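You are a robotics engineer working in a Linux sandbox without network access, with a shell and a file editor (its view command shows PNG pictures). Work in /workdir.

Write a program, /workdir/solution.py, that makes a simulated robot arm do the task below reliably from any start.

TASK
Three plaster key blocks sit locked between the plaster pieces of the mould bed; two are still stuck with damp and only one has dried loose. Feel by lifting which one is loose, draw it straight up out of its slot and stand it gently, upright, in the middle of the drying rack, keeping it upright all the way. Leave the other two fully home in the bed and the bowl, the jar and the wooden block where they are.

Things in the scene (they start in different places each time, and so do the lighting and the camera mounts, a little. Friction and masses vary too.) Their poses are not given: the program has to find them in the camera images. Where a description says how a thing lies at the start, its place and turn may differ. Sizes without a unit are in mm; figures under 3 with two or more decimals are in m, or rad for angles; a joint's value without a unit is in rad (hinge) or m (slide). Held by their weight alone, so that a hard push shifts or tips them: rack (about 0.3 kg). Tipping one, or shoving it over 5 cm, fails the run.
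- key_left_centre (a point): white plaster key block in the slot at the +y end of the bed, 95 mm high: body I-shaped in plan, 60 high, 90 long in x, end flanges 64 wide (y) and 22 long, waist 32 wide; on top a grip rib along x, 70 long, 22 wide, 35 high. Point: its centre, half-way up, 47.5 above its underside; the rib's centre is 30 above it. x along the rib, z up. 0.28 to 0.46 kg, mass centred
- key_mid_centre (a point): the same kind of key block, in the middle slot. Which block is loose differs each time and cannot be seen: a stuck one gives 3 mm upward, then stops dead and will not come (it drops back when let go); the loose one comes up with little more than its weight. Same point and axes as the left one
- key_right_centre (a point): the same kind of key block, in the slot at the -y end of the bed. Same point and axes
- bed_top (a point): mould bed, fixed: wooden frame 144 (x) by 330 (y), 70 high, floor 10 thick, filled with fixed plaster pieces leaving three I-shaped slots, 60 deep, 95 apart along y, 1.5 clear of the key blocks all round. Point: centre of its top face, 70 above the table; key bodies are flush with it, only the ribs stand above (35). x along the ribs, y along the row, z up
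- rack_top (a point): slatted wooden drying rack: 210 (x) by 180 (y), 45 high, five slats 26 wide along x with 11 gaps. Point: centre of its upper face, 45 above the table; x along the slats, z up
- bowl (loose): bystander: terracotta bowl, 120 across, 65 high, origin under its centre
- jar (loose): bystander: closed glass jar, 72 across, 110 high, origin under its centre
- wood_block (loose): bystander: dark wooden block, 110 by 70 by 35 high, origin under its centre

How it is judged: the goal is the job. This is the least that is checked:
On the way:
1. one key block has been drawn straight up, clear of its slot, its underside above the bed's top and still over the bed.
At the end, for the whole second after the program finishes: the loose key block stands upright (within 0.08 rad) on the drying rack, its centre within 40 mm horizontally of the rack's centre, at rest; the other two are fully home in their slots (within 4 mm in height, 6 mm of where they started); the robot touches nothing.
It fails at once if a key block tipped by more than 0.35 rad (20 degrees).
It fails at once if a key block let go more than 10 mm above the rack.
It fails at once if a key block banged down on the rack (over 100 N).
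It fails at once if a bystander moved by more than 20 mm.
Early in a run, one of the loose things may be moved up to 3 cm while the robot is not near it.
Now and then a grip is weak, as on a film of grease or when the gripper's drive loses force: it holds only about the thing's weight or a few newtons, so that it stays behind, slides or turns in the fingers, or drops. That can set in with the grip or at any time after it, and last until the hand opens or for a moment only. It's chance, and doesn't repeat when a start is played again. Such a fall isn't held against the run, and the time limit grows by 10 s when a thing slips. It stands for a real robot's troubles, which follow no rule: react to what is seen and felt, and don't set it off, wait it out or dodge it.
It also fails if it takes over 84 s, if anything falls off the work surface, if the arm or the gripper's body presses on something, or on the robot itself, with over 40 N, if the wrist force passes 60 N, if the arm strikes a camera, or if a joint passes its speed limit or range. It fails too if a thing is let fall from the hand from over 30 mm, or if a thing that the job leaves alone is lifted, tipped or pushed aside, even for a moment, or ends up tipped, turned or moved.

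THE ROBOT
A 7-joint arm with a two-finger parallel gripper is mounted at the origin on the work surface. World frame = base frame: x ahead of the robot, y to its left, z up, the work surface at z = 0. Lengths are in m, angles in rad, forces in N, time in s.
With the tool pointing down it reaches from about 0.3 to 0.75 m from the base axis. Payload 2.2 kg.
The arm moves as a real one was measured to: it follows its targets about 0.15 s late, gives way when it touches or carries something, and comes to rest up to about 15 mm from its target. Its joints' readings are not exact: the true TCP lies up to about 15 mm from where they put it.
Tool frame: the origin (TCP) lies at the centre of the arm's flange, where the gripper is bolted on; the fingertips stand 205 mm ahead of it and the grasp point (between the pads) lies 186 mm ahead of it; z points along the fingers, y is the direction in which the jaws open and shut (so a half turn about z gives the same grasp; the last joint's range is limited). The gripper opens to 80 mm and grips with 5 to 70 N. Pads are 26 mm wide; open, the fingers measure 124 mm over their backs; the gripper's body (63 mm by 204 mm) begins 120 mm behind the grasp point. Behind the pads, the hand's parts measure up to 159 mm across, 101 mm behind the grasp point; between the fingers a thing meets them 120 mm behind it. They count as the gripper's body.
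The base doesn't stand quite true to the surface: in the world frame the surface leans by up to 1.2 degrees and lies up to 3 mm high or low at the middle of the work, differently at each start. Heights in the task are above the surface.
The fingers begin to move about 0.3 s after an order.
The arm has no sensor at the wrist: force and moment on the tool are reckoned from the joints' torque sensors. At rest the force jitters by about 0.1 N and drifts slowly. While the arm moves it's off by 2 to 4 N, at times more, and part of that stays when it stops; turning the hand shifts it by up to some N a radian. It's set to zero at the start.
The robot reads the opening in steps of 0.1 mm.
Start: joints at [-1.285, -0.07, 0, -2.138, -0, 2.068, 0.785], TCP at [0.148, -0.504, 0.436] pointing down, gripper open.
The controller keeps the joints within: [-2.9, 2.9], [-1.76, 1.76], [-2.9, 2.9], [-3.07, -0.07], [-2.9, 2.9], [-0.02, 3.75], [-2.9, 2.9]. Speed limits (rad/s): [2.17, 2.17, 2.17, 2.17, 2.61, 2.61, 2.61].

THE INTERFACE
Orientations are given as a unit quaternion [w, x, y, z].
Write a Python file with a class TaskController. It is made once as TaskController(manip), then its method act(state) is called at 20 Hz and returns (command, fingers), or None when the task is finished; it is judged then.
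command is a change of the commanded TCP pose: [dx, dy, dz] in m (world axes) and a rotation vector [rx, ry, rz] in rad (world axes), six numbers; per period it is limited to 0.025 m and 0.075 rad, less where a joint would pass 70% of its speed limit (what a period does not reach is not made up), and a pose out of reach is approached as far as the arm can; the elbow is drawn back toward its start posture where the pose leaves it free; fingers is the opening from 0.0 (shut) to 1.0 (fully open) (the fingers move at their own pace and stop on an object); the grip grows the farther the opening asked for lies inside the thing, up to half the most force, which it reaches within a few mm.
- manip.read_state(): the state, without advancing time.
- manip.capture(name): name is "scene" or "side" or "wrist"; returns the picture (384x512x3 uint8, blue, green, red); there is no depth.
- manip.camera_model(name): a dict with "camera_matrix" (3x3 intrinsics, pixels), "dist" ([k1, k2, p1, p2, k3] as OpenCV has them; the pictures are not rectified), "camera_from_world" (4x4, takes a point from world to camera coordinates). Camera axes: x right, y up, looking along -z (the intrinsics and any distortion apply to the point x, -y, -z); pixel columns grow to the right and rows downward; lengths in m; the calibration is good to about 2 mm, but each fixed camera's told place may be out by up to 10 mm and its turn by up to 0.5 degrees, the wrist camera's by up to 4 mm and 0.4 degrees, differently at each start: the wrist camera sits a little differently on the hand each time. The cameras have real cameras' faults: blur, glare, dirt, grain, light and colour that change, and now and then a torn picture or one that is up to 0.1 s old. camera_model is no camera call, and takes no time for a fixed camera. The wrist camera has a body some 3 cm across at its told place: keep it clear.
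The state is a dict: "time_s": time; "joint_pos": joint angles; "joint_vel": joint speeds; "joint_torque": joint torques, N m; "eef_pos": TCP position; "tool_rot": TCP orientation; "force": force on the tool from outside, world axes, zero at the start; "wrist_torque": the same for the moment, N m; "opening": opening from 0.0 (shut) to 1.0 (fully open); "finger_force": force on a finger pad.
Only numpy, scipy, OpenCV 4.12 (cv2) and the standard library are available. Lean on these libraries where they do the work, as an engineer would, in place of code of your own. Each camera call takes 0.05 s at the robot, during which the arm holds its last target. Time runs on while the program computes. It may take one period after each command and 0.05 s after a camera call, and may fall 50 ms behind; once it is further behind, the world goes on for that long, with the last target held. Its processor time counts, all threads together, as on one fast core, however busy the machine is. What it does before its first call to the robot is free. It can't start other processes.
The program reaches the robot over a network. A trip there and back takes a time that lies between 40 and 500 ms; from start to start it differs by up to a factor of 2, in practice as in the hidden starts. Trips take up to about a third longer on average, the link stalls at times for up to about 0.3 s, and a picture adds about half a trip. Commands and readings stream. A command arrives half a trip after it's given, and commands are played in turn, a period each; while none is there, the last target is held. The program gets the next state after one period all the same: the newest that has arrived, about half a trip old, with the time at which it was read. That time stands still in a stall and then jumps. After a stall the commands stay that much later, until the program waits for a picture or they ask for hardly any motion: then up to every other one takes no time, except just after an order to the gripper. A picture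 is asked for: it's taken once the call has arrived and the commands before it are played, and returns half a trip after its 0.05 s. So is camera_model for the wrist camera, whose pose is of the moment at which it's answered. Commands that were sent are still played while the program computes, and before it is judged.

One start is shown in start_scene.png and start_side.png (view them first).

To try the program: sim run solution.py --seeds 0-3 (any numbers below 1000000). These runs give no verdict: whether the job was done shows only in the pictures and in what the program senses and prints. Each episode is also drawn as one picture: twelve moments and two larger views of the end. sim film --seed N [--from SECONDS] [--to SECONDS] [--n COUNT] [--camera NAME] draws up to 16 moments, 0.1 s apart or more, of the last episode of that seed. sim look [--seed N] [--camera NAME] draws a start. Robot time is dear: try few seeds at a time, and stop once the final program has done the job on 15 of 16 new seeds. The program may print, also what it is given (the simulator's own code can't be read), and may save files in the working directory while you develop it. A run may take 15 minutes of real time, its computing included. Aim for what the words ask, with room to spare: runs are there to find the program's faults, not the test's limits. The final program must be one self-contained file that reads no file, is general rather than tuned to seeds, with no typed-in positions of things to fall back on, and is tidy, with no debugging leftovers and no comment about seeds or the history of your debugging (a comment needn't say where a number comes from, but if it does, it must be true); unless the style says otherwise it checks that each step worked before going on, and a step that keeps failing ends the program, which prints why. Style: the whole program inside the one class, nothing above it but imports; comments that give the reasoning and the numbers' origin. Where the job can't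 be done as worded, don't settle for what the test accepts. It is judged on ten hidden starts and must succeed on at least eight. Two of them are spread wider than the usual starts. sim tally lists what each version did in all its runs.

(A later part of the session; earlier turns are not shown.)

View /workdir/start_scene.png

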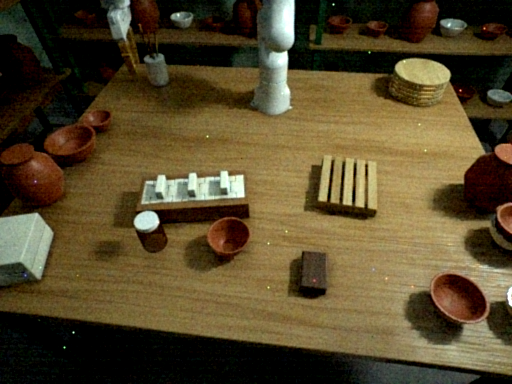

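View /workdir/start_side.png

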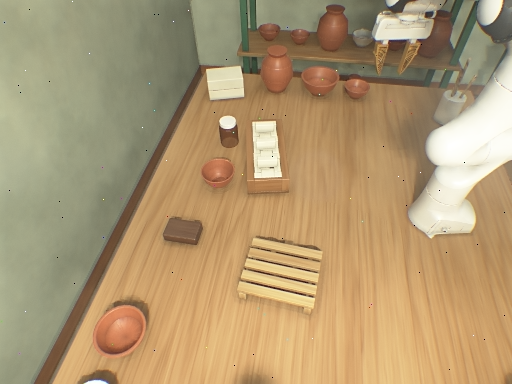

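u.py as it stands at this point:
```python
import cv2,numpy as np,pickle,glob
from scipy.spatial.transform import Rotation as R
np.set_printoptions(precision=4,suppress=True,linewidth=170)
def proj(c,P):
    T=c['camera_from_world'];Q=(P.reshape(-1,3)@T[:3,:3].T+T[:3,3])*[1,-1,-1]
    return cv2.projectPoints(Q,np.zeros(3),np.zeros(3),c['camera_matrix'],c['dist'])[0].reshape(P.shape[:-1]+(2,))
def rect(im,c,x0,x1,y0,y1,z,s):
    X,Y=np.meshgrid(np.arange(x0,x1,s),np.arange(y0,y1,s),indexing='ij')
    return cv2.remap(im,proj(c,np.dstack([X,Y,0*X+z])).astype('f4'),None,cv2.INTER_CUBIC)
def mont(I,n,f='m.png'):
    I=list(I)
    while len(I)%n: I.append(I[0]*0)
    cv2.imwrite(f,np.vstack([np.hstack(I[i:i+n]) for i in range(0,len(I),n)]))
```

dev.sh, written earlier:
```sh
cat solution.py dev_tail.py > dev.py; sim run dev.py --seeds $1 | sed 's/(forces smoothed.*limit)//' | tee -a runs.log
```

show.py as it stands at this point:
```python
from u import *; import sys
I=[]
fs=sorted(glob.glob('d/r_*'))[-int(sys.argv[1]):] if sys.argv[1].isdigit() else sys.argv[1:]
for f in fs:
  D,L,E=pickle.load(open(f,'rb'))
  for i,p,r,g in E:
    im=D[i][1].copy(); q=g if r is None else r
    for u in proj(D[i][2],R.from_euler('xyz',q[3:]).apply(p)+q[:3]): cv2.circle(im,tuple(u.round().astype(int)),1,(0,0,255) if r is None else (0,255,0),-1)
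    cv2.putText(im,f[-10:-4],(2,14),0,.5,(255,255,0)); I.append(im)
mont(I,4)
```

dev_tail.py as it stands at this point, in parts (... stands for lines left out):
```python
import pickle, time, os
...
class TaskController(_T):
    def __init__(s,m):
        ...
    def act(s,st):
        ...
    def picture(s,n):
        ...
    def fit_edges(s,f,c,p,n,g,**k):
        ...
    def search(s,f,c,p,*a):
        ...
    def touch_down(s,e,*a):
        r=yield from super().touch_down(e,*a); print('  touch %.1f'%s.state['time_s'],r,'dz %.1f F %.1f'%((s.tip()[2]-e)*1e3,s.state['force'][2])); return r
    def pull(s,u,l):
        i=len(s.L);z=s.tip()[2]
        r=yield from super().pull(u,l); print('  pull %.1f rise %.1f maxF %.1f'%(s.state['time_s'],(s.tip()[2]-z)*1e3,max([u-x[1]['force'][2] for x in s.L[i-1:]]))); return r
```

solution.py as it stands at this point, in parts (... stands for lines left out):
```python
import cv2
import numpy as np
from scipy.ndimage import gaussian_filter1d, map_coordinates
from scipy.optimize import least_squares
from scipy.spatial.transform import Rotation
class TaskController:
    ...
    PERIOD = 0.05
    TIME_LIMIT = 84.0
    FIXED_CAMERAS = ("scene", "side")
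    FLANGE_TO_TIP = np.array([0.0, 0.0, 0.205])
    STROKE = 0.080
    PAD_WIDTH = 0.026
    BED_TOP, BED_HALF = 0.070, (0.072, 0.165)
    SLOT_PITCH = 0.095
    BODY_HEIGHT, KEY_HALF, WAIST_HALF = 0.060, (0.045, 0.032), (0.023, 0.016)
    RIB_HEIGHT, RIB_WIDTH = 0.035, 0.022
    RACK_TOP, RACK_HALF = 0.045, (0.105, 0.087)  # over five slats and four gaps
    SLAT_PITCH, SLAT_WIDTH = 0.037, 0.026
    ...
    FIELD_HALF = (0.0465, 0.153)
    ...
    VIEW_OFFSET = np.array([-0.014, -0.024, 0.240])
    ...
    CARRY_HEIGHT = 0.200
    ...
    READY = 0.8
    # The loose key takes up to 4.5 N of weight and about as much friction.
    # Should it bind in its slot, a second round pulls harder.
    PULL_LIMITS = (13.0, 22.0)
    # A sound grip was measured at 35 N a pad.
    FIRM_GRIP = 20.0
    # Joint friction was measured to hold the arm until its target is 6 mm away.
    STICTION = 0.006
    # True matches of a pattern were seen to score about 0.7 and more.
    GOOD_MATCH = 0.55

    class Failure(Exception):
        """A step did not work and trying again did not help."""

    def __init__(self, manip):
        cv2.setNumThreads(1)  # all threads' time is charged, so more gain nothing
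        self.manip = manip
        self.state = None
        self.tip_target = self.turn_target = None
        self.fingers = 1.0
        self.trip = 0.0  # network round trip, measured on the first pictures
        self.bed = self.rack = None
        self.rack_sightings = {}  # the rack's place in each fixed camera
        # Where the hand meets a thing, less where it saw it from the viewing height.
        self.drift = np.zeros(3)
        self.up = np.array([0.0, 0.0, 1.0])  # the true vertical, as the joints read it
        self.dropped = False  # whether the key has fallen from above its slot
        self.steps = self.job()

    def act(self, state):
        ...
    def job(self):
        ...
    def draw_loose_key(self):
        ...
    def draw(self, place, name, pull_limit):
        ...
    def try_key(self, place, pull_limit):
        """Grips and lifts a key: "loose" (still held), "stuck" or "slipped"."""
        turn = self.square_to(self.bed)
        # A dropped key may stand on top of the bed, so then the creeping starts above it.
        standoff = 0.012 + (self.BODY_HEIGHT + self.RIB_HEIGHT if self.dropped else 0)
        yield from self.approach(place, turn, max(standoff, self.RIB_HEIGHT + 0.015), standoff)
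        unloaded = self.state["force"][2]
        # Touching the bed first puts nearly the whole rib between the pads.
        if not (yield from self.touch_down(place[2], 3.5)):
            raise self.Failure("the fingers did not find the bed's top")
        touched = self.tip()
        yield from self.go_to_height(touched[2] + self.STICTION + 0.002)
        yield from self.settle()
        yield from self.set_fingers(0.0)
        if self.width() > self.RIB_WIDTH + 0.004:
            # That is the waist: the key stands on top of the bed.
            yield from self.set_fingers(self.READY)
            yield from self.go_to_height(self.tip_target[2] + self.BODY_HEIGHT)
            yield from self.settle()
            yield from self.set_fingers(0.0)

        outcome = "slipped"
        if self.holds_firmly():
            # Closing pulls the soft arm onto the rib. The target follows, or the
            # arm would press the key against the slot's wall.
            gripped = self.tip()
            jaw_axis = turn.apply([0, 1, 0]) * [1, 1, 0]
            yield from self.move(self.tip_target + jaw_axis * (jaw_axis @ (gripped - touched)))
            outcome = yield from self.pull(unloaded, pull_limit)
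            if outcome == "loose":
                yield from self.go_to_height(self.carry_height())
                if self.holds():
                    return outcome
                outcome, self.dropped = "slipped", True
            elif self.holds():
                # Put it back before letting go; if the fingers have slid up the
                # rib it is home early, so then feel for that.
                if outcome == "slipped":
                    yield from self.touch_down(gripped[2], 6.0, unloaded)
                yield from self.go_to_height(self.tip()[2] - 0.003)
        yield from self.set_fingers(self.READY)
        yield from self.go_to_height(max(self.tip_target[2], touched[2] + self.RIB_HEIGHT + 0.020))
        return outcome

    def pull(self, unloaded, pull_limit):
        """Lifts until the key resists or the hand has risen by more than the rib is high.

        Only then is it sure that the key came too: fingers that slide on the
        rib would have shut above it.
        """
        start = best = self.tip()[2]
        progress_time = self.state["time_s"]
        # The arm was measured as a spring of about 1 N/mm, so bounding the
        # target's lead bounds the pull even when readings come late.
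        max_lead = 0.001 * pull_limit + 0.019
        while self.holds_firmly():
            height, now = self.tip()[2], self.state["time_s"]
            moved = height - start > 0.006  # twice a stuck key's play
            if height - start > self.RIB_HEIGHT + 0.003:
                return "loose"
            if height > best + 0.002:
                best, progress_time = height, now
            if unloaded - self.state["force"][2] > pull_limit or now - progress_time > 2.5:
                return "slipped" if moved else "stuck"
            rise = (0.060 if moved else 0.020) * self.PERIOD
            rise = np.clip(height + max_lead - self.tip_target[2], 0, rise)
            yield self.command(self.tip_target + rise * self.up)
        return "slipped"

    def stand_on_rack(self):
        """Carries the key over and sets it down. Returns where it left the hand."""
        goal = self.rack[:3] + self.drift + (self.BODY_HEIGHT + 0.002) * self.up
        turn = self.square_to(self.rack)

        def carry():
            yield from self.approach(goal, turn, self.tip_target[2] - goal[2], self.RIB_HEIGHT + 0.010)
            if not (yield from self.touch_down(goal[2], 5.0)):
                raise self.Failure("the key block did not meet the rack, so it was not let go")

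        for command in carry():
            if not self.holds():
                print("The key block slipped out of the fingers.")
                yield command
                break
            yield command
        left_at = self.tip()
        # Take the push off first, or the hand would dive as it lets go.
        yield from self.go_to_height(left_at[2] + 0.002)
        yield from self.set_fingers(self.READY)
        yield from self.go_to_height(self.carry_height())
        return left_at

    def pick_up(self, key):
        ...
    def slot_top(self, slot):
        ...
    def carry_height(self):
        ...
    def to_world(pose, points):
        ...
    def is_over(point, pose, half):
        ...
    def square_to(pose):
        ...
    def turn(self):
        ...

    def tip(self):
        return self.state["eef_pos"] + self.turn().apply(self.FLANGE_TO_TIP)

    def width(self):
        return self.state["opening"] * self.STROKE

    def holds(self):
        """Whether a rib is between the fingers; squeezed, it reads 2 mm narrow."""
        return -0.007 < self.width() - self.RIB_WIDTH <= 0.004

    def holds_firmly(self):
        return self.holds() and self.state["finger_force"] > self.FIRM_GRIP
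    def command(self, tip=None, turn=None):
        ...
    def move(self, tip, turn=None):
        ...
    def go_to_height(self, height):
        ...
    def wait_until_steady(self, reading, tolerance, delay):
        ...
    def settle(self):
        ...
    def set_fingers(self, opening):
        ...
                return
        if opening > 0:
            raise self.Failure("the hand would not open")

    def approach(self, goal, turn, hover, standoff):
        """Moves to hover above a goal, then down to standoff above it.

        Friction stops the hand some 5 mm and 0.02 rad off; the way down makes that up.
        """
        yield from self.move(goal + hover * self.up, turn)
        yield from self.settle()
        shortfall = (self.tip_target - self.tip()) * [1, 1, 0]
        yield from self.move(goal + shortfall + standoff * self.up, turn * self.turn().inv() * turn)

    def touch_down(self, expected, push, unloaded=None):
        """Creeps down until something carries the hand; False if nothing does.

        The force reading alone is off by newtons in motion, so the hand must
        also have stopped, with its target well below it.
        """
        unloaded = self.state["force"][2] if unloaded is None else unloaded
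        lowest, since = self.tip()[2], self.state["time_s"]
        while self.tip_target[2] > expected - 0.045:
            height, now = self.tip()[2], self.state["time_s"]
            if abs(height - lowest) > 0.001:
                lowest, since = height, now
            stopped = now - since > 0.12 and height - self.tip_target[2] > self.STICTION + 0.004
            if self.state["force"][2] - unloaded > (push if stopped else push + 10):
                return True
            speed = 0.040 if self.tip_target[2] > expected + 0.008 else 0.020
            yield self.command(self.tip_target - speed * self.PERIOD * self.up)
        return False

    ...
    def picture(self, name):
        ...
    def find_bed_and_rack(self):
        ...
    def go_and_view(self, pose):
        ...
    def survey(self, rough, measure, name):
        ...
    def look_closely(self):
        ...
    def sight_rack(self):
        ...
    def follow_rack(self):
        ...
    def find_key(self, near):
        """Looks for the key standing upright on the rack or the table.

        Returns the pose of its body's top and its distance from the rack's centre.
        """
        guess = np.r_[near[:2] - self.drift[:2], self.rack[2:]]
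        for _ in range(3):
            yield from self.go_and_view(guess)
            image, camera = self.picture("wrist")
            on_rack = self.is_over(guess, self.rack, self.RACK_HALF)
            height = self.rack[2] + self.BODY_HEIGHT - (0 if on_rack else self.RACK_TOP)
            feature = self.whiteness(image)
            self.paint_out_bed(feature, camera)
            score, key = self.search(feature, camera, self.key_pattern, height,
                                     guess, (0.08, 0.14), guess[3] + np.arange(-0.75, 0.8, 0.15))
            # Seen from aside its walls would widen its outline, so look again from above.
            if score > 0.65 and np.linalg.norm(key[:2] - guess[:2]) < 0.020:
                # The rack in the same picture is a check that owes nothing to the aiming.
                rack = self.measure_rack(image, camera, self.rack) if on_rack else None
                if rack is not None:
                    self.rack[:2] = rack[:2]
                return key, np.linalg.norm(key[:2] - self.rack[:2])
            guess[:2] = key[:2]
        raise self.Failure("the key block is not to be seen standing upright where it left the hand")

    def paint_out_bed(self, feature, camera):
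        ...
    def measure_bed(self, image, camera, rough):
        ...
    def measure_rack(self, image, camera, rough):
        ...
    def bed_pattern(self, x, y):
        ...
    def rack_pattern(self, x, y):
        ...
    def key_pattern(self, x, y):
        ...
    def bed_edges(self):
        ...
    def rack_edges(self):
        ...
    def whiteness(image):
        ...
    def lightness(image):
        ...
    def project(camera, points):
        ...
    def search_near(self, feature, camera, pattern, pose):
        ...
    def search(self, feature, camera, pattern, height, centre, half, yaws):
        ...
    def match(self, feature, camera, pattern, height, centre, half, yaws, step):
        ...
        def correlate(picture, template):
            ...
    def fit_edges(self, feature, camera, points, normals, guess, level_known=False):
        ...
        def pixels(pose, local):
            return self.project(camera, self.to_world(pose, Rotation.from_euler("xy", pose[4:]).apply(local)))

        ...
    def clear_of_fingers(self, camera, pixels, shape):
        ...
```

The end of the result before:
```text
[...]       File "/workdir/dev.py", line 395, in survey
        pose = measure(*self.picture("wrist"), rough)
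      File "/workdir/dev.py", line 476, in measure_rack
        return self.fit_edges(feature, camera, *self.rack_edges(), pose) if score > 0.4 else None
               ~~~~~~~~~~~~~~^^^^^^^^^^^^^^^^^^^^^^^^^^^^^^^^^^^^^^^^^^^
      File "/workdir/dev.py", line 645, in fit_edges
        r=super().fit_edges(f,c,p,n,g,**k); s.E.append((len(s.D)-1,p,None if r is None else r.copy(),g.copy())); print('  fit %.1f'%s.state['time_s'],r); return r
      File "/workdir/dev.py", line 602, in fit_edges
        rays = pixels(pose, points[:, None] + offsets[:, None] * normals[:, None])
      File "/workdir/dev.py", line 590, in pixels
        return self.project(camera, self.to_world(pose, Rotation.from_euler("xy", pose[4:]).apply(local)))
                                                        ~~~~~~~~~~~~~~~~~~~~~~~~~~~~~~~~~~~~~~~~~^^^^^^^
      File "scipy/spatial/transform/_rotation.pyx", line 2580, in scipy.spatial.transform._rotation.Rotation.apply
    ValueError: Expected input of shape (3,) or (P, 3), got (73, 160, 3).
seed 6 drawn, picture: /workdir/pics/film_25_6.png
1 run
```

```bash
cd /workdir; cat > ed4.py <<'E'
exec(open('edlib.py').read())
rep('''            return self.project(camera, self.to_world(pose, Rotation.from_euler("xy", pose[4:]).apply(local)))''','''            lean = Rotation.from_euler("xy", pose[4:]).as_matrix()
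            return self.project(camera, self.to_world(pose, local @ lean.T))''')
open('solution.py','w').write(s)
E
python3 ed4.py; sed -i "s/R.from_euler('xyz',q\[3:\])/R.from_euler('z',q[-1])/" show.py
cat > t4.py <<'E'
from u import *; from solution import TaskController as T
b=T(None)
for f in sorted(glob.glob('d/r_*'))[:2]:
  D,L,E=pickle.load(open(f,'rb'))
  for i,p,r,g in E:
    n,im,c,s=D[i]; b.state=s; g=g[[0,1,2,-1]]
    if len(p)==88: b.bed=g; print('bed',b.fit_edges(b.whiteness(im),c,*b.bed_edges(),g,level_known=True))
    elif len(p)>12: b.rack=b.measure_rack(im,c,g);print('rack',b.rack)
    else:
      b.tip_target,b.turn_target=b.tip(),b.turn(); b.picture=lambda n:(im,c); b.settle=lambda:iter(())
      G=b.find_key(g[:3])
      try:
        while 1: next(G)
      except StopIteration as e: print(e.value)
E
python3 t4.py && sh dev.sh 6
```

```text
rack [0.5167 0.3762 0.0569 0.2081]
bed [ 0.5751 -0.1817  0.0717 -0.1681]
bed [ 0.5774 -0.1743  0.0735 -0.1632]
(array([0.5313, 0.3864, 0.1169, 0.1831]), np.float64(0.01909617466108791))
rack [0.4438 0.2413 0.0531 0.2659]
rack [0.4452 0.2409 0.0539 0.2674]
bed [ 0.641  -0.126   0.0757 -0.1674]
bed [ 0.6435 -0.1198  0.0773 -0.1657]
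(array([0.4622, 0.2336, 0.1139, 0.2424]), np.float64(0.018288021659524117))
seed 6: ran (58.92 s, 0.42 s of it while the program computed)
  peaks : {'wrist_N': 12.53, 'joint_speed': 0.48}
  printed:
      fit 6.4 [ 0.5932  0.3949  0.0592 -0.0469]
      fit 8.2 [ 0.5936  0.3938  0.0609 -0.0441]
      fit 11.4 [ 0.4574 -0.0675  0.0817 -0.05  ]
      fit 13.6 [ 0.46   -0.0581  0.0817 -0.0459]
      touch 16.9 True dz -3.2 F 5.9
      pull 20.1 rise 3.1 maxF 5.9
    The left key block: stuck.
      touch 25.9 True dz -3.4 F 6.6
      pull 29.6 rise 33.2 maxF 6.8
    The middle key block: slipped.
      touch 33.7 True dz -4.0 F 6.1
      pull 36.6 rise 3.3 maxF 6.2
    The middle key block: stuck.
      touch 42.3 True dz -4.1 F 5.2
      pull 46.5 rise 38.8 maxF 5.8
    The right key block: loose.
      touch 53.2 True dz -3.5 F 3.4
      key 0.75 [ 0.5897  0.3964  0.1209 -0.0441]
      fit 57.1 [ 0.5932  0.3939  0.0596 -0.0446]
    Done: the key block stands 4 mm from the rack's centre.
    d/r_1799216388296.pkl drift [0.0026 0.0095 0.    ] trip 0.10
seed 6 drawn, picture: /workdir/pics/film_26_6.png
1 run
```

```bash
cd /workdir; cat > tr.py <<'E'
from u import *; import sys
D,L,E=pickle.load(open(glob.glob('d/r_*%s*'%sys.argv[1])[0],'rb'))
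np.set_printoptions(precision=1)
for i,(tag,s,tip,t) in enumerate(L):
  if float(sys.argv[2])<s['time_s']<float(sys.argv[3]) and i%int(sys.argv[4])==0: print(tag[-26:],'%.2f'%s['time_s'],tip*1e3,(t-tip)*1e3,s['force'],'%.2f %.1f'%(s['opening']*80,s['finger_force']))
E
python3 tr.py 388296 15.5 22.5 3; echo; python3 tr.py 388296 27.5 30.5 3; echo; python3 tr.py 388296 45.5 55.5 4
```

View /workdir/pics/film_26_6.png

```text
draw/try_key/approach/move 15.52 [459.3  29.4 133.7] [  8.2  10.2 -32. ] [-5.9 -2.4  0. ] 63.99 0.0
draw/try_key/approach/move 15.67 [459.6  30.  130.2] [  8.9  11.1 -36.5] [-6.5 -1.6  2. ] 63.99 0.0
_key/touch_down/touch_down 15.82 [459.8  32.7 111.6] [  8.8   8.6 -22.9] [-6.  -1.3 -0.1] 63.99 0.0
_key/touch_down/touch_down 15.97 [461.3  35.   93.1] [ 7.3  6.5 -7.3] [-6.8 -2.  -1.4] 63.99 0.0
_key/touch_down/touch_down 16.12 [463.3  35.4  88.3] [ 5.4  6.2 -5.5] [-6.9 -1.8  0. ] 63.99 0.0
_key/touch_down/touch_down 16.27 [464.1  35.5  88.3] [ 4.6  6.2 -8.5] [-6.9 -1.9  0.5] 63.99 0.0
_key/touch_down/touch_down 16.42 [464.1  35.7  86.4] [ 4.7  6.2 -9.7] [-6.8 -2.   0.5] 63.99 0.0
_key/touch_down/touch_down 16.56 [463.9  35.8  83.1] [ 4.9  6.3 -9.3] [-6.4 -1.4  0.3] 63.99 0.0
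_key/touch_down/touch_down 16.71 [464.1  36.   79.7] [ 4.8  6.3 -9. ] [-5.5 -2.1  0.3] 63.99 0.0
_key/touch_down/touch_down 16.87 [464.3  36.   78.6] [  4.6   6.3 -10.8] [-7.9 -2.8  6.1] 63.99 2.9
/try_key/go_to_height/move 17.01 [464.3  36.   78.5] [ 4.5  6.  -3.8] [-7.8 -2.9  6.9] 63.99 3.5
/try_key/go_to_height/move 17.05 [464.3  36.1  78.4] [4.4 5.4 7.7] [-8.1 -2.7  8. ] 63.99 4.0
y/settle/wait_until_steady 17.31 [464.3  36.1  78.3] [4.3 5.3 8.3] [-8.7 -2.7 10.1] 63.99 5.0
y/settle/wait_until_steady 17.47 [464.7  36.1  78.8] [3.9 5.3 7.8] [-8.8 -2.7  4.1] 63.99 2.2
y/settle/wait_until_steady 17.62 [467.3  36.3  81.1] [1.3 5.1 5.4] [-6.6 -1.6 -1.1] 63.99 0.0
y/settle/wait_until_steady 17.77 [468.8  36.4  82.4] [-0.2  5.   4.2] [-6.8 -1.5 -0.9] 63.99 0.0
y/settle/wait_until_steady 17.92 [468.8  36.4  82.4] [-0.2  5.   4.2] [-6.8 -1.6 -1. ] 63.99 0.0
_fingers/wait_until_steady 18.07 [468.8  36.4  82.4] [-0.2  5.   4.2] [-6.9 -1.6 -1.1] 63.99 0.0
_fingers/wait_until_steady 18.21 [468.8  36.4  82.4] [-0.2  5.   4.2] [-6.8 -1.6 -1.1] 63.99 0.0
_fingers/wait_until_steady 18.37 [468.8  36.4  82.4] [-0.2  5.   4.2] [-6.9 -1.5 -0.9] 63.99 0.0
_fingers/wait_until_steady 18.51 [468.8  36.4  82.4] [-0.2  5.   4.2] [-6.9 -1.6 -1. ] 59.32 0.0
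_fingers/wait_until_steady 18.67 [468.8  36.4  82.4] [-0.2  5.   4.2] [-6.8 -1.5 -1. ] 44.30 0.0
_fingers/wait_until_steady 18.81 [468.8  36.4  82.4] [-0.2  5.   4.2] [-6.8 -1.7 -1. ] 30.16 0.0
_fingers/wait_until_steady 18.96 [468.8  39.   82.6] [-0.2  2.4  4. ] [-6.9 -1.1 -2.3] 20.07 35.0
oose_key/draw/try_key/move 19.11 [468.8  39.   82.6] [-0.2  3.1  4. ] [-6.8 -1.5 -1.1] 20.07 35.0
key/draw/try_key/pull/pull 19.27 [468.8  39.   82.6] [-0.1  5.5  5. ] [-6.9 -1.4 -1.2] 20.07 35.0
key/draw/try_key/pull/pull 19.41 [468.8  39.   82.6] [-0.1  5.4  8. ] [-6.8 -1.4 -0.9] 20.07 35.0
key/draw/try_key/pull/pull 19.56 [468.8  39.   82.6] [-0.1  5.2 11. ] [-6.5 -1.9 -1.4] 20.07 35.0
key/draw/try_key/pull/pull 19.72 [468.8  39.   82.6] [-0.2  5.  13.9] [-6.4 -1.9 -2.9] 20.07 35.0
key/draw/try_key/pull/pull 19.87 [469.   39.1  83. ] [-0.5  4.8 16.5] [-6.2 -1.2 -4.5] 19.94 35.0
key/draw/try_key/pull/pull 20.01 [470.   39.3  84.7] [-1.4  4.4 17.8] [-6.6 -0.9 -4.3] 19.94 35.0
/try_key/go_to_height/move 20.15 [470.5  39.4  85.7] [-1.9  4.7  9.6] [ -4.2   0.1 -11.4] 19.94 35.0
/try_key/go_to_height/move 20.15 [470.5  39.4  85.7] [-1.7  5.4 -2.5] [ -4.2   0.1 -11.4] 19.94 35.0
_fingers/wait_until_steady 20.47 [470.6  39.4  85.7] [-1.7  5.4 -3. ] [ -4.7  -0.1 -11.7] 19.94 35.0
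_fingers/wait_until_steady 20.60 [470.3  39.4  85.6] [-1.5  5.4 -2.9] [-5.2 -0.4 -7.5] 19.94 35.0
_fingers/wait_until_steady 20.76 [467.2  39.4  83. ] [ 1.6  5.4 -0.3] [-3.9 -0.8 -4. ] 19.94 35.0
_fingers/wait_until_steady 20.92 [467.3  39.4  82.7] [ 1.5  5.4 -0. ] [-4.3 -0.6 -1.1] 19.94 35.0
_fingers/wait_until_steady 21.06 [467.3  39.4  82.7] [ 1.5  5.3 -0. ] [-6.9  0.3 -1.3] 22.84 0.6
_fingers/wait_until_steady 21.22 [467.3  39.7  82.7] [1.5 5.1 0. ] [-6.4 -0.7 -0.7] 37.23 0.0
_fingers/wait_until_steady 21.36 [467.3  39.7  82.7] [1.5 5.1 0. ] [-6.2 -0.9 -0.3] 51.24 0.0
_fingers/wait_until_steady 21.52 [467.3  39.7  82.7] [1.5 5.1 0. ] [-6.3 -0.8 -0.2] 63.11 0.0
_fingers/wait_until_steady 21.67 [467.3  39.7  82.7] [1.5 5.1 0. ] [-6.3 -0.8 -0. ] 63.99 0.0
/try_key/go_to_height/move 21.81 [467.3  39.7  82.7] [1.5 5.  3. ] [-6.3 -0.9 -0. ] 63.99 0.0
/try_key/go_to_height/move 21.96 [467.3  39.7  82.7] [ 1.2  3.8 25.4] [-6.3 -0.7 -0.1] 63.99 0.0
/try_key/go_to_height/move 22.12 [467.6  39.7  82.9] [ 0.6  2.7 47.7] [-6.9 -1.  -0.6] 63.99 0.0
draw/try_key/approach/move 22.27 [474.4  40.3  93.3] [-6.3  1.6 40.3] [-6.5 -1.5 -1.6] 63.99 0.0

_fingers/wait_until_steady 27.53 [455.5 -58.   82.2] [-0.7 -2.6  4.2] [-6.7 -1.4  0.4] 32.69 0.0
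_fingers/wait_until_steady 27.70 [455.7 -57.7  82.3] [-0.8 -2.9  4.1] [-7.1 -1.3 -1.6] 19.94 35.0
oose_key/draw/try_key/move 27.85 [455.6 -57.7  82.3] [-0.8 -3.1  4.1] [-7.4 -1.  -0.3] 19.94 35.0
key/draw/try_key/pull/pull 27.99 [455.6 -57.7  82.3] [-0.9 -3.5  6.1] [-7.5 -0.9 -0.3] 19.94 35.0
key/draw/try_key/pull/pull 28.15 [455.6 -57.7  82.3] [-0.9 -3.6  9.1] [-7.5 -0.8 -0.1] 19.94 35.0
key/draw/try_key/pull/pull 28.30 [455.6 -57.8  82.3] [-1.  -3.7 12. ] [-7.1 -0.6 -0.8] 19.94 35.0
key/draw/try_key/pull/pull 28.45 [455.7 -58.   82.5] [-1.1 -3.7 14.8] [-7.4 -0.6 -3.2] 19.94 35.0
key/draw/try_key/pull/pull 28.59 [456.3 -58.1  83.6] [-1.7 -3.7 16.7] [-7.  -1.  -3.4] 19.94 35.0
key/draw/try_key/pull/pull 28.75 [457.4 -58.2  86.2] [-2.9 -3.7 17.1] [-7.3 -1.5 -6. ] 19.82 35.0
key/draw/try_key/pull/pull 28.90 [457.6 -58.3  87.9] [-3.1 -3.8 18.5] [-7.3 -1.7 -5.6] 19.82 35.0
key/draw/try_key/pull/pull 29.05 [457.7 -58.3  90.6] [-3.3 -4.2 24.8] [-7.3 -1.6 -5.9] 19.69 35.0
key/draw/try_key/pull/pull 29.20 [457.8 -58.4  94. ] [-3.5 -4.6 30.4] [-7.2 -1.7 -5.7] 19.56 35.0
key/draw/try_key/pull/pull 29.34 [458.  -58.6  98.8] [-3.9 -4.8 32. ] [-7.6 -0.5 -5.6] 19.18 35.0
key/draw/try_key/pull/pull 29.48 [458.6 -58.9 107.4] [-4.5 -4.9 32. ] [-7.1 -0.6 -5.3] 17.92 35.0
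_fingers/wait_until_steady 29.65 [460.2 -60.  119.8] [-6.2 -3.9 22.6] [-6.  -1.1 -0.9] 3.03 0.0
_fingers/wait_until_steady 29.79 [461.1 -61.4 130.6] [-7.  -2.5 11.8] [-6.6 -1.6  1.3] 0.50 0.0
_fingers/wait_until_steady 29.95 [460.3 -61.5 138.2] [-6.3 -2.4  4.2] [-7.3 -0.9  1.2] 0.50 0.0
_fingers/wait_until_steady 30.10 [459.5 -61.2 139. ] [-5.5 -2.7  3.4] [-7.3 -0.6  0.9] 1.14 0.0
_fingers/wait_until_steady 30.25 [459.3 -61.2 138.9] [-5.3 -2.7  3.5] [-7.4 -0.8  0.9] 13.63 0.0
_fingers/wait_until_steady 30.40 [459.3 -61.3 138.9] [-5.3 -2.6  3.5] [-7.3 -1.   1. ] 28.40 0.0

key/draw/try_key/pull/pull 45.69 [ 456.  -154.8   90.9] [-3.1 -2.5 25.7] [-6.5  0.1 -3. ] 19.94 35.0
key/draw/try_key/pull/pull 45.89 [ 456.  -154.9   95. ] [-3.2 -2.9 32. ] [-6.6 -0.4 -3.5] 19.94 35.0
key/draw/try_key/pull/pull 46.08 [ 456.2 -155.1   99.7] [-3.4 -3.  32. ] [-7.1  0.3 -4.4] 19.94 35.0
key/draw/try_key/pull/pull 46.29 [ 456.3 -155.5  112.6] [-3.7 -3.1 31.1] [-7.6  0.3 -4.1] 19.94 35.0
/try_key/go_to_height/move 46.49 [ 455.9 -155.7  120.9] [-3.4 -3.3 31.1] [-7.1 -0.2 -3.7] 19.94 35.0
/try_key/go_to_height/move 46.69 [ 456.2 -156.1  127.4] [-4.1 -4.1 47.2] [-8.  -0.2 -4.6] 19.94 35.0
/try_key/go_to_height/move 46.89 [ 456.2 -156.6  139.8] [-4.6 -5.4 71.1] [-7.3 -0.6 -3.9] 19.94 35.0
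stand_on_rack 47.09 [ 457.5 -158.4  151.1] [-6.  -3.9 66.6] [-7.2 -2.  -5.6] 19.94 35.0
stand_on_rack 47.29 [ 460.7 -161.7  186.6] [-8.   3.8 31.2] [-5.3 -1.5 -3.8] 19.94 35.0
stand_on_rack 47.48 [ 458.4 -161.8  214.7] [-1.  22.5  3. ] [-5.9 -1.3 -0.6] 19.94 35.0
stand_on_rack 47.67 [ 455.7 -158.9  214.4] [11.3 57.2  3.3] [-6.9 -3.  -2.1] 19.94 35.0
stand_on_rack 47.89 [ 459.1 -146.2  213.6] [ 22.3 100.9   4.1] [-6.9 -3.6 -2.1] 19.94 35.0
stand_on_rack 48.09 [ 468.  -113.5  213.4] [ 31.7 139.6   4.4] [-7.3 -2.  -3.2] 19.94 35.0
stand_on_rack 48.27 [477.5 -62.8 213.1] [ 42.7 169.1   4.7] [-7.5 -2.7 -2.7] 19.94 35.0
stand_on_rack 48.49 [490.9  12.5 215.5] [ 50.  174.8   2.3] [-8.  -0.9 -3.6] 19.94 35.0
stand_on_rack 48.69 [508.4  92.6 216.8] [ 51.5 169.    1. ] [-7.9 -1.4 -3.6] 19.94 35.0
stand_on_rack 48.89 [528.  178.  216.9] [ 47.3 144.2   0.9] [-5.4 -2.1 -4. ] 19.94 35.0
stand_on_rack 49.09 [547.9 254.1 216.3] [ 38.3 110.6   1.5] [-6.9 -0.3 -3.8] 19.94 35.0
stand_on_rack 49.29 [563.7 316.3 215.5] [28.5 71.4  2.2] [-5.6 -0.5 -3.7] 19.94 35.0
stand_on_rack 49.48 [574.9 358.6 214.4] [19.1 36.4  3.3] [-7.1 -1.3 -2.5] 19.94 35.0
stand_on_rack 49.69 [584.8 386.4 212.8] [9.2 8.9 4.9] [-6.5 -1.6 -3.4] 19.94 35.0
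stand_on_rack 49.89 [590.  395.2 212.4] [4.  0.1 5.3] [-7.5 -0.4 -3.8] 19.94 35.0
stand_on_rack 50.09 [592.9 393.9 213. ] [1.2 1.4 4.7] [-7.5 -0.6 -3.2] 19.94 35.0
stand_on_rack 50.28 [594.2 392.4 213.2] [-0.2  3.   4.6] [-7.1 -0.4 -3.5] 19.94 35.0
stand_on_rack 50.49 [595.3 391.3 212.8] [-1.2  4.   5. ] [-6.3 -0.4 -3.9] 19.94 35.0
stand_on_rack 50.69 [595.6 391.2 212.6] [-1.6  4.5  2.3] [-6.1 -0.6 -3.5] 19.94 35.0
stand_on_rack 50.89 [595.8 391.4 212.4] [ -2.3   8.5 -28.7] [-6.  -0.5 -3.6] 19.94 35.0
stand_on_rack 51.08 [595.6 391.5 211.8] [ -2.4  10.5 -43.9] [-6.2 -0.6 -3.1] 19.94 35.0
stand_on_rack 51.28 [590.  391.1 192.5] [  3.3  11.3 -32.6] [-7.3 -1.6 -2.5] 19.94 35.0
stand_on_rack 51.48 [588.4 393.9 159.8] [ 5.   8.9 -7.9] [-6.7 -0.8 -4.4] 19.94 35.0
stand_on_rack 51.68 [590.1 395.2 156.7] [  3.4   8.  -12.8] [-7.1 -1.2 -2.6] 19.94 35.0
stand_on_rack 51.88 [589.4 395.2 152.4] [  4.2   8.3 -16.5] [-7.6 -0.9 -2.8] 19.94 35.0
stand_on_rack 52.09 [589.2 395.4 142.7] [  4.5   8.5 -13.8] [-7.2 -0.5 -3.1] 19.94 35.0
stand_on_rack 52.29 [589.5 395.9 134.7] [ 4.3  8.2 -9.8] [-5.7 -1.1 -3.1] 19.94 35.0
stand_on_rack 52.49 [589.5 396.3 127.3] [ 4.4  8.  -6.4] [-6.2 -1.9 -3.2] 19.94 35.0
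stand_on_rack 52.69 [589.7 396.6 123.2] [ 4.2  7.9 -6.3] [-6.5 -1.  -2.7] 19.94 35.0
stand_on_rack 52.89 [589.6 396.8 120. ] [ 4.4  8.  -7.1] [-7.9 -1.1 -0.1] 19.94 35.0
stand_on_rack 53.09 [589.5 396.9 119.7] [  4.5   8.  -10.8] [-8.5 -1.4  1.8] 19.94 35.0
_on_rack/go_to_height/move 53.28 [589.2 396.8 119.2] [ 4.7  7.8 -4.6] [-9.3 -2.3  5.6] 19.94 35.0
_fingers/wait_until_steady 53.49 [589.  396.7 118.9] [4.9 7.6 2.6] [-10.2  -3.1  10.2] 19.94 35.0
_fingers/wait_until_steady 53.68 [589.2 396.6 119.1] [4.7 7.7 2.3] [-9.3 -2.6  6.3] 19.94 35.0
_fingers/wait_until_steady 53.89 [589.8 396.9 119.7] [4.  7.4 1.7] [-7.8 -1.4  1. ] 19.94 35.0
_fingers/wait_until_steady 54.09 [589.9 397.1 119.7] [4.  7.2 1.8] [-6.8 -0.7  0.7] 22.84 0.2
_fingers/wait_until_steady 54.29 [590.8 397.6 119.9] [3.  6.6 1.5] [-7.2 -0.6  0.5] 41.27 0.0
_fingers/wait_until_steady 54.48 [590.9 397.7 119.9] [3.  6.6 1.5] [-7.3 -0.6  0.4] 60.20 0.0
_fingers/wait_until_steady 54.68 [590.9 397.7 119.9] [3.  6.6 1.5] [-7.2 -0.6  0.2] 63.99 0.0
_on_rack/go_to_height/move 54.88 [590.9 397.7 119.9] [2.9 6.5 3.8] [-7.3 -0.8  0.4] 63.99 0.0
_on_rack/go_to_height/move 55.09 [590.9 397.7 119.8] [ 2.5  4.8 37. ] [-7.2 -0.5  0.2] 63.99 0.0
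_on_rack/go_to_height/move 55.29 [591.4 398.  120.4] [ 1.3  2.2 83.4] [-7.3 -1.  -0.5] 63.99 0.0
_on_rack/go_to_height/move 55.49 [600.2 402.6 140.8] [-7.6 -3.1 76.9] [-6.5 -0.6 -3.3] 63.99 0.0
```

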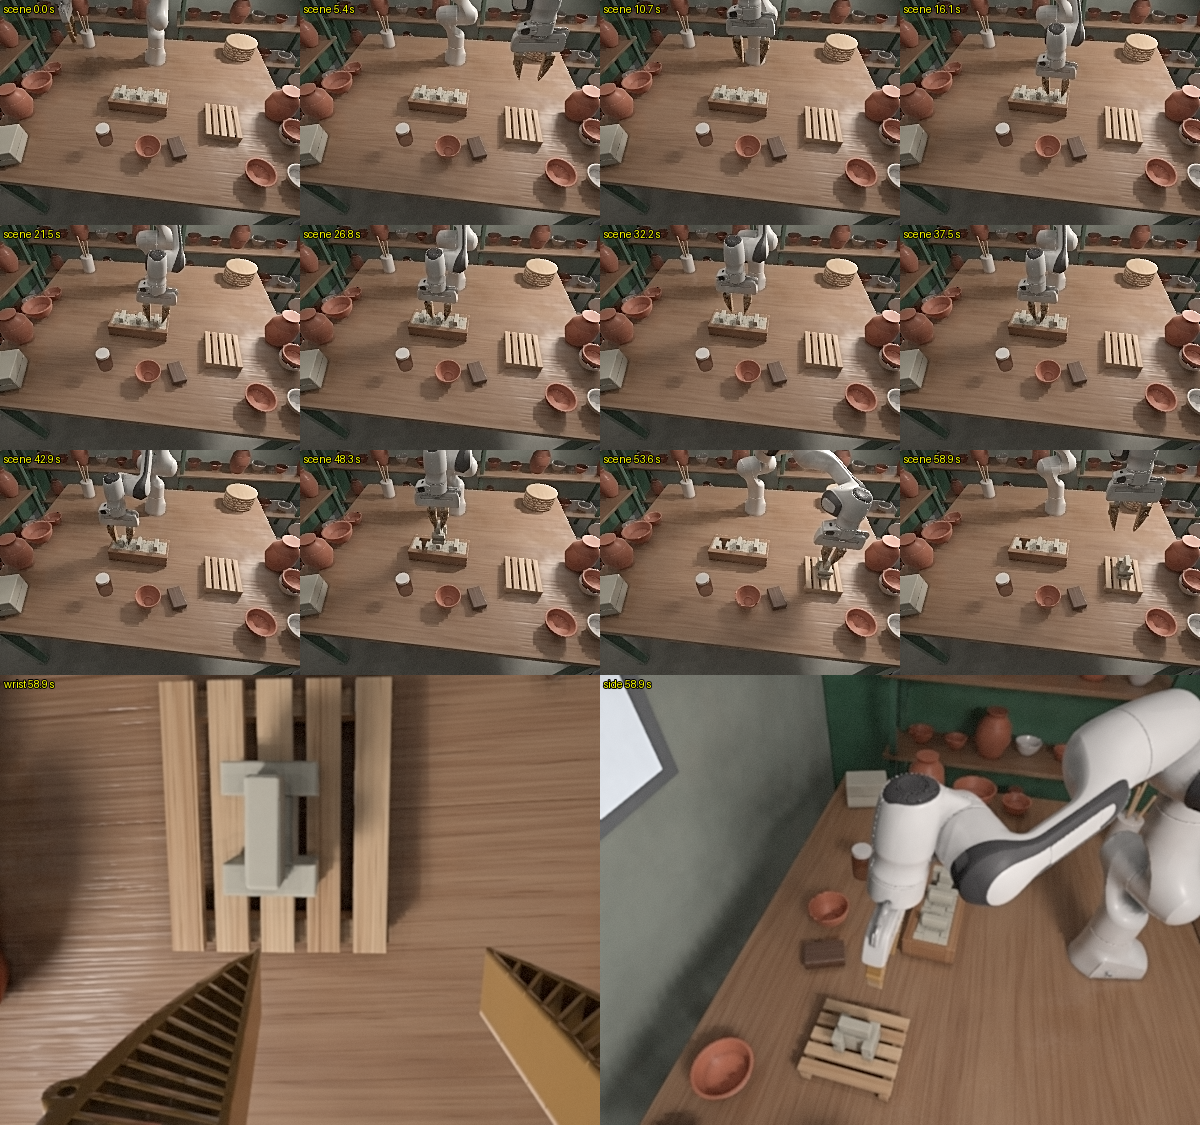

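```bash
cd /workdir; cat > ed5.py <<'E'
exec(open('edlib.py').read())
rep('''        unloaded = self.state["force"][2]
        # Touching''','''        # Touching''')
rep("self.pull(unloaded, pull_limit)","self.pull(pull_limit)")
rep("def pull(self, unloaded, pull_limit)","def pull(self, pull_limit)")
rep('if unloaded - self.state["force"][2] > pull_limit','if -self.push() > pull_limit')
rep('''        while self.holds_firmly():
''','''        # The pads give more as the rib slides out: 0.5 mm was measured for 10 mm of slide.
        least_width = self.width() - 0.00055
        while self.holds_firmly() and self.width() > least_width:
''')
between("            elif self.holds():\n","        yield from self.set_fingers(self.READY)\n        yield from self.go_to_height(max(",'''            else:
                yield from self.put_back(gripped[2], outcome == "slipped")
''')
rep('''    def stand_on_rack(''','''    def put_back(self, height, slipped):
        """Lowers a tried key home. After a slip that is no longer at the height it was gripped at."""
        if slipped:
            yield from self.go_to_height(self.tip()[2])
            yield from self.settle()
            if self.holds() and not (yield from self.touch_down(height, 3.5)):
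                raise self.Failure("the key block would not go back into its slot")
            height = self.tip()[2]
        yield from self.go_to_height(height)

    def stand_on_rack(''')
rep('''            yield from self.approach(goal, turn, self.tip_target[2] - goal[2], self.RIB_HEIGHT + 0.010)
''','''            yield from self.move(goal + (self.tip_target[2] - goal[2]) * self.up, turn)
            standoff = self.RIB_HEIGHT + 0.005  # more than the key can have slid down
            yield from self.approach(goal, turn, standoff, standoff)
            # At 5 N the rack has taken the weight of the heaviest key.
''')
rep('''the way down makes that up.
''','''the way down makes that up.
        The force is zeroed at the stop, since it is off by newtons in motion.
''')
rep('''        shortfall = (''','''        self.force_zero = self.state["force"][2]
        shortfall = (''')
rep('''        self.trip = 0.0''','''        self.force_zero = 0.0
        self.trip = 0.0''')
rep('''    def holds(self):''','''    def push(self):
        """The upward force on the hand since it last hung free."""
        return self.state["force"][2] - self.force_zero

    def holds(self):''')
rep("def touch_down(self, expected, push, unloaded=None):","def touch_down(self, expected, force):")
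rep('''        unloaded = self.state["force"][2] if unloaded is None else unloaded
''','')
rep('''            if self.state["force"][2] - unloaded > (push if stopped else push + 10):
                return True
''','''            if self.push() > (force if stopped else force + 10):
                if height > expected + 0.005:  # early, so see that it lasts at rest
                    yield from self.settle()
                if self.push() > force:
                    return True
''')
rep("if score > 0.65 and","if score > self.GOOD_MATCH and")
open('solution.py','w').write(s)
d=open('dev_tail.py').read()
d=d.replace("def pull(s,u,l)","def pull(s,l)").replace("super().pull(u,l)","super().pull(l)").replace("max([u-x[1]['force'][2] for x in s.L[i-1:]])","max([-s.push()]+[s.force_zero-x[1]['force'][2] for x in s.L[i-1:]])")
open('dev_tail.py','w').write(d)
E
grep -q put_back solution.py || python3 ed5.py; grep -n unloaded solution.py; sh dev.sh 9-10
```

```text
seed 9: ran (41.97 s, 0.32 s of it while the program computed)
  peaks : {'wrist_N': 17.04, 'joint_speed': 0.43}
  printed:
      fit 4.8 [ 0.4102  0.3405  0.0526 -0.0125]
      fit 6.6 [ 0.4119  0.3401  0.0521 -0.0127]
      fit 10.5 [ 0.6092 -0.2217  0.0784  0.1089]
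      fit 12.2 [ 0.6075 -0.2208  0.0767  0.1135]
      fit 14.2 [ 0.6108 -0.2154  0.0768  0.1132]
      touch 17.2 True dz -0.9 F 3.7
      pull 20.7 rise 3.3 maxF 13.7
    The left key block: stuck.
      touch 26.2 True dz 0.4 F 3.8
      pull 29.9 rise 38.2 maxF 5.5
    The middle key block: loose.
      touch 36.3 True dz 1.4 F 4.1
      key 0.86 [ 0.4183  0.3361  0.1121 -0.0127]
      fit 40.0 [ 0.4123  0.3408  0.0517 -0.0135]
    Done: the key block stands 8 mm from the rack's centre.
    d/r_1799217129074.pkl drift [0.0033 0.0055 0.    ] trip 0.11
seed 10: ran (39.73 s, 0.32 s of it while the program computed)
  peaks : {'wrist_N': 17.37, 'joint_speed': 0.33}
  printed:
      fit 6.1 [0.5924 0.2231 0.054  0.2238]
      fit 7.9 [0.5918 0.2216 0.0539 0.223 ]
      fit 10.6 [ 0.6584 -0.0817  0.0751 -0.1405]
      fit 12.0 [ 0.6579 -0.0818  0.0742 -0.1396]
      fit 14.1 [ 0.6597 -0.0772  0.0742 -0.1355]
      touch 17.0 True dz 2.2 F 6.3
      pull 20.4 rise 3.7 maxF 13.8
    The left key block: stuck.
      touch 25.6 True dz 1.5 F 5.8
      pull 29.3 rise 39.1 maxF 5.9
    The middle key block: loose.
      touch 34.2 True dz 2.3 F 4.5
      key 0.86 [0.5977 0.2245 0.1139 0.248 ]
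      fit 38.0 [0.5917 0.2218 0.0546 0.2226]
    Done: the key block stands 7 mm from the rack's centre.
    d/r_1799217126650.pkl drift [0.0018 0.0046 0.    ] trip 0.09
seed 9 drawn, picture: /workdir/pics/film_28_9.png
seed 10 drawn, picture: /workdir/pics/film_28_10.png
2 run
```

```bash
cd /workdir; for m in carry lift; do cat solution.py dev_tail.py > inj_$m.py; cat >> inj_$m.py <<E
_U=TaskController
class TaskController(_U):
    n=0
    def act(s,st):
        c=super().act(st)
        if c is None: return c
        hit = s.holds() and (s.tip_target[1]>0.14 if '$m'=='carry' else s.tip_target[2]>0.125)
        if (s.n==0 and hit) or 0<s.n<5:
            if s.n==0: print('INJECT',st['time_s'])
            s.n+=1; return c[0],0.33
        return c
E
sim run inj_$m.py --seeds 2; done
```

```text
seed 2: ran (47.42 s, 0.25 s of it while the program computed)
  peaks (forces smoothed over 0.04 s; joint_speed as a share of its limit): {'wrist_N': 11.68, 'joint_speed': 0.38}
  printed:
      fit 5.3 [0.5169 0.3761 0.057  0.2072]
      fit 7.0 [0.5163 0.3749 0.0556 0.2063]
      fit 10.8 [ 0.5754 -0.1813  0.0728 -0.1683]
      fit 12.4 [ 0.5746 -0.1808  0.0717 -0.164 ]
      fit 14.3 [ 0.5777 -0.1739  0.0717 -0.1602]
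      touch 17.6 True dz 1.8 F 6.0
      pull 21.5 rise 39.8 maxF 4.9
    The left key block: loose.
    INJECT 23.1083
    The key block slipped out of the fingers.
      key 0.56 [0.5151 0.251  0.1156 0.2063]
      key 0.63 [0.5031 0.239  0.0706 0.2063]
    The key block is 137 mm from the rack's centre; fetching it.
    Stopped, job not done: the key block could not be gripped again
    d/r_1799217201860.pkl drift [0.0031 0.0069 0.    ] trip 0.10
seed 2 drawn, picture: /workdir/pics/film_29_2.png
1 run
seed 2: ran (45.09 s, 0.31 s of it while the program computed)
  peaks (forces smoothed over 0.04 s; joint_speed as a share of its limit): {'wrist_N': 11.64, 'joint_speed': 0.38}
  printed:
      fit 5.3 [0.5169 0.3761 0.057  0.207 ]
      fit 7.1 [0.5163 0.3749 0.0555 0.2067]
      fit 10.8 [ 0.5754 -0.1814  0.0728 -0.1683]
      fit 12.4 [ 0.5746 -0.1803  0.0718 -0.1626]
      fit 14.3 [ 0.5776 -0.1739  0.0718 -0.1606]
      touch 17.6 True dz 1.7 F 6.0
    INJECT 21.15
      pull 21.5 rise 39.8 maxF 4.9
    The left key block: slipped.
      touch 28.2 True dz 1.8 F 5.3
      pull 32.7 rise 38.4 maxF 6.0
    The left key block: loose.
      touch 39.4 True dz 1.9 F 2.0
      key 0.83 [0.5199 0.3733 0.1155 0.2067]
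      fit 43.2 [0.5153 0.376  0.0554 0.2062]
    Done: the key block stands 5 mm from the rack's centre.
    d/r_1799217236817.pkl drift [0.0031 0.0064 0.    ] trip 0.10
seed 2 drawn, picture: /workdir/pics/film_30_2.png
1 run
```

```bash
cd /workdir; python3 tr.py 201860 23 25 2; python3 -c "
from u import *
D,L,E=pickle.load(open('d/r_1799217201860.pkl','rb')); mont([d[1] for d in D[-2:]],2)"
```

View /workdir/pics/film_29_2.png

View /workdir/m.png

```text
stand_on_rack 23.05 [590.4   8.1 198.4] [-32.1 129.3   9.4] [-1.1  0.2 -3.8] 19.94 35.0
stand_on_rack 23.15 [583.6  44.3 199.3] [-32.5 134.8   8.4] [-0.3  0.4 -3. ] 19.94 35.0
stand_on_rack 23.25 [575.1  84.1 200.3] [-31.1 135.4   7.4] [ 0.   2.  -3.3] 19.94 35.0
stand_on_rack 23.36 [564.9 129.9 200.9] [-27.4 127.4   6.8] [-0.4  3.  -3.7] 19.94 35.0
stand_on_rack 23.45 [554.6 168.8 201.2] [-22.9 122.2   6.5] [-0.1  1.6 -3.4] 19.94 35.0
stand_on_rack 23.55 [542.  208.8 202.4] [-15.3 110.9   5.3] [-0.9  2.8 -3.8] 19.94 35.0
stand_on_rack 23.66 [531.9 249.4 205.8] [-9.1 93.   2. ] [-1.3  2.2 -1. ] 24.86 0.0
stand_on_rack 23.75 [526.9 281.3 209.6] [-7.  77.6 -1.8] [-1.1  2.9  0.8] 26.13 0.0
_on_rack/go_to_height/move 23.86 [521.3 313.4 210.6] [-1.4 45.3 -0.4] [0.5 3.  1.7] 24.23 0.0
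_on_rack/go_to_height/move 23.95 [517.7 335.7 209.3] [ 2.1 23.   3.3] [-0.3  3.8  0.4] 16.41 0.0
_fingers/wait_until_steady 24.05 [515.5 354.4 207.6] [4.3 4.3 4.9] [-1.   3.7  0.3] 6.69 0.0
_fingers/wait_until_steady 24.15 [515.1 364.  206.9] [ 4.7 -5.4  5.7] [-0.5  3.8 -0.2] 0.88 0.0
_fingers/wait_until_steady 24.24 [517.2 363.6 208.7] [ 2.6 -4.9  3.8] [0.1 3.3 0.2] 0.50 0.0
_fingers/wait_until_steady 24.35 [520.2 359.9 211.4] [-0.4 -1.3  1.1] [-0.2  1.2  0.6] 0.50 0.0
_fingers/wait_until_steady 24.45 [520.9 358.7 211.8] [-1.  -0.   0.7] [-0.2  1.5  0.2] 0.50 0.0
_fingers/wait_until_steady 24.55 [520.3 359.2 211.5] [-0.5 -0.5  1.1] [-0.3  1.8  0.2] 5.93 0.0
_fingers/wait_until_steady 24.66 [520.  359.5 211.2] [-0.2 -0.8  1.4] [-0.3  1.5  0.5] 16.03 0.0
_fingers/wait_until_steady 24.75 [520.2 359.1 211. ] [-0.4 -0.4  1.6] [-0.7  1.5  0.3] 25.12 0.0
_fingers/wait_until_steady 24.86 [520.7 358.5 210.8] [-0.9  0.2  1.7] [-0.5  1.2  0.7] 35.84 0.0
_fingers/wait_until_steady 24.95 [521.1 358.1 210.8] [-1.3  0.5  1.8] [-0.2  1.3  0.7] 45.06 0.0
```

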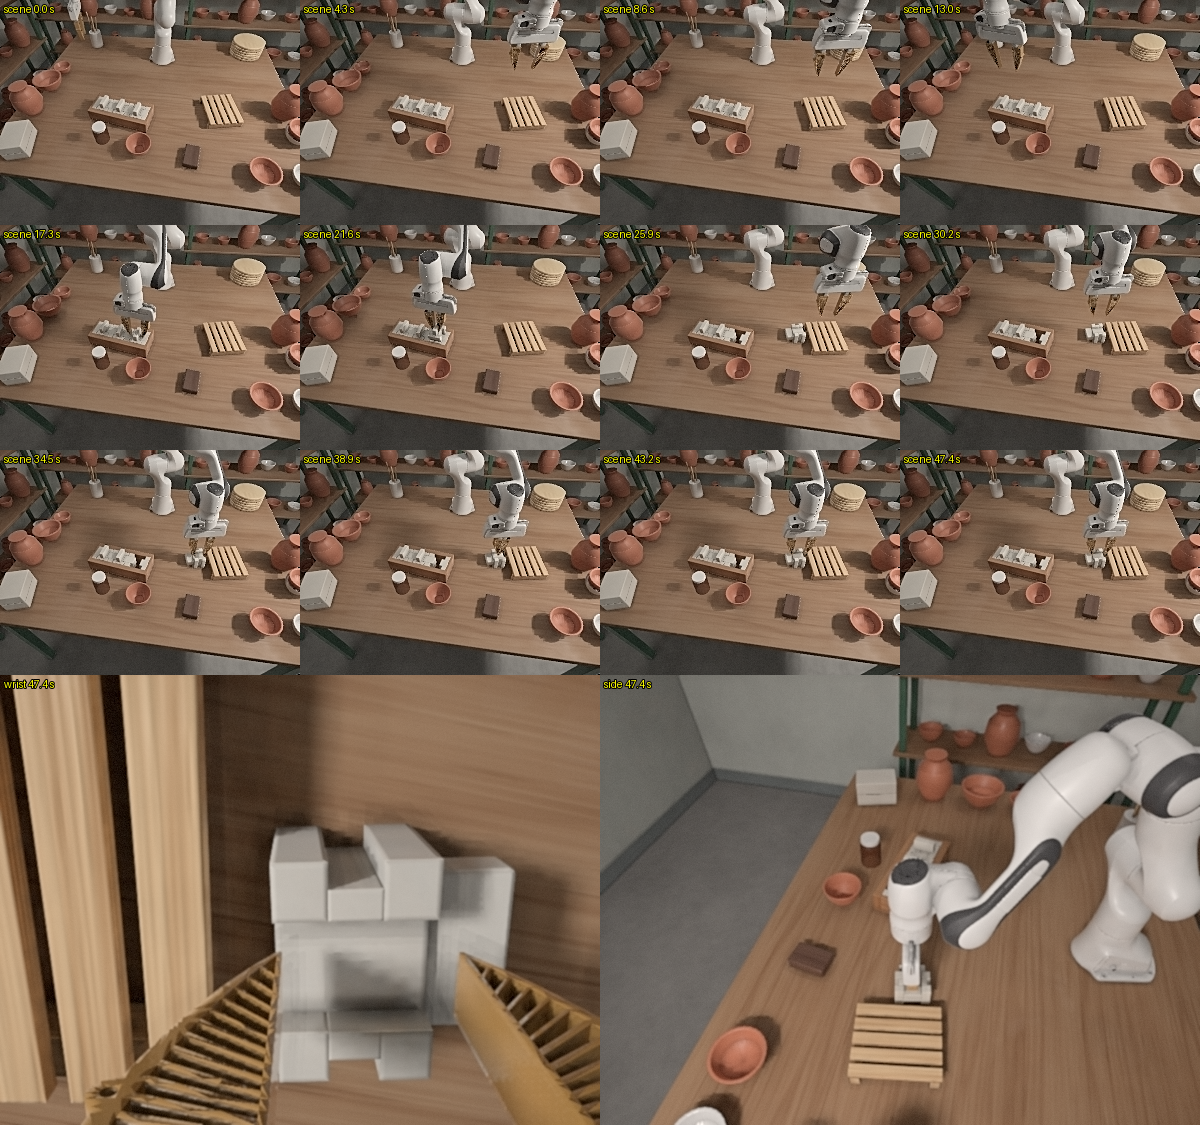

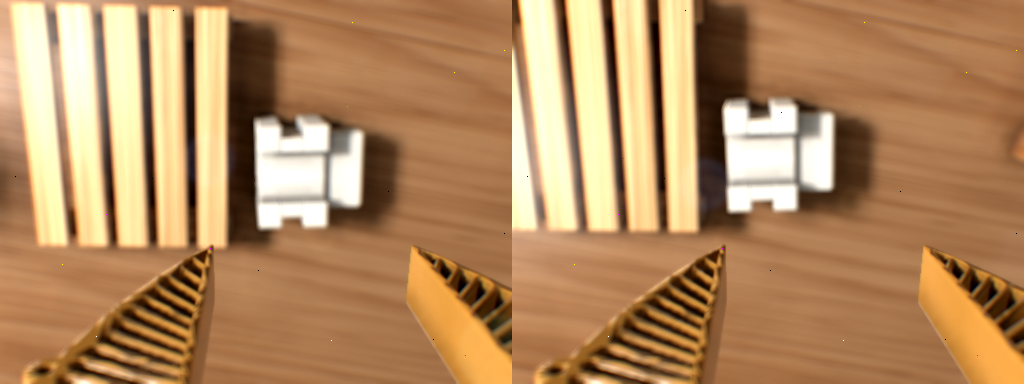

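```bash
cd /workdir; cat > ed6.py <<'E'
exec(open('edlib.py').read())
rep("if score > self.GOOD_MATCH and","if score > self.UPRIGHT_MATCH and")
rep('''    # True matches of a pattern were seen to score about 0.7 and more.
    GOOD_MATCH = 0.55
''','''    # In the fixed cameras the bed and the rack were seen to score 0.75 and more.
    GOOD_MATCH = 0.55
    # From above, upright keys scored 0.75 and more, and one on its side 0.63.
    UPRIGHT_MATCH = 0.68
''')
open('solution.py','w').write(s)
E
grep -q UPRIGHT_MATCH solution.py || python3 ed6.py
cat solution.py dev_tail.py > inj.py; cat >> inj.py <<E
_U=TaskController
class TaskController(_U):
    n=0
    def stand_on_rack(s):
        s.n+=1
        if s.n==1:   # leave it standing on the table between bed and rack
            keep=s.rack.copy(); s.rack+=[0.02,-.22,-.045,-.3]; p=yield from super().stand_on_rack(); s.rack=keep; return p+[.02,.04,0]
        if s.n==2:   # leave it perched on the bed beside its slot
            keep=s.rack.copy(); s.rack=np.r_[s.slot_top(1.1)-s.drift,s.bed[3]]; p=yield from super().stand_on_rack(); s.rack=keep; return p+[0,.005,0]
        return (yield from super().stand_on_rack())
E
sim run inj.py --seeds 2
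```

```text
seed 2: ran (81.53 s, 0.6 s of it while the program computed)
  peaks (forces smoothed over 0.04 s; joint_speed as a share of its limit): {'wrist_N': 11.64, 'joint_speed': 0.38}
  printed:
      fit 5.5 [0.5168 0.3761 0.0571 0.2069]
      fit 7.5 [0.5161 0.375  0.0555 0.207 ]
      fit 11.2 [ 0.5754 -0.1813  0.0728 -0.168 ]
      fit 12.9 [ 0.5747 -0.1801  0.072  -0.163 ]
      fit 14.8 [ 0.5778 -0.1739  0.072  -0.1594]
      touch 18.0 True dz 1.6 F 5.3
      pull 22.1 rise 40.4 maxF 5.6
    The left key block: loose.
      touch 27.2 True dz -2.0 F 3.5
      key 0.91 [ 0.538   0.1533  0.0705 -0.093 ]
      key 0.94 [ 0.538   0.1503  0.0705 -0.118 ]
    The key block is 226 mm from the rack's centre; fetching it.
      touch 42.4 True dz 5.9 F 9.1
      touch 49.5 True dz 1.8 F 3.9
      pull 55.7 rise 0.2 maxF 4.3
      touch 56.9 True dz -0.2 F 3.8
    The fallen key block: slipped.
      touch 63.2 True dz 0.9 F 5.3
      pull 70.6 rise 39.6 maxF 5.0
    The fallen key block: loose.
      touch 76.1 True dz 4.5 F 5.9
      key 0.84 [0.5174 0.3689 0.1155 0.182 ]
      fit 79.6 [0.5153 0.3759 0.0552 0.208 ]
    Done: the key block stands 7 mm from the rack's centre.
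    d/r_1799218075865.pkl drift [0.0031 0.0061 0.    ] trip 0.10
seed 2 drawn, picture: /workdir/pics/film_31_2.png
1 run
```

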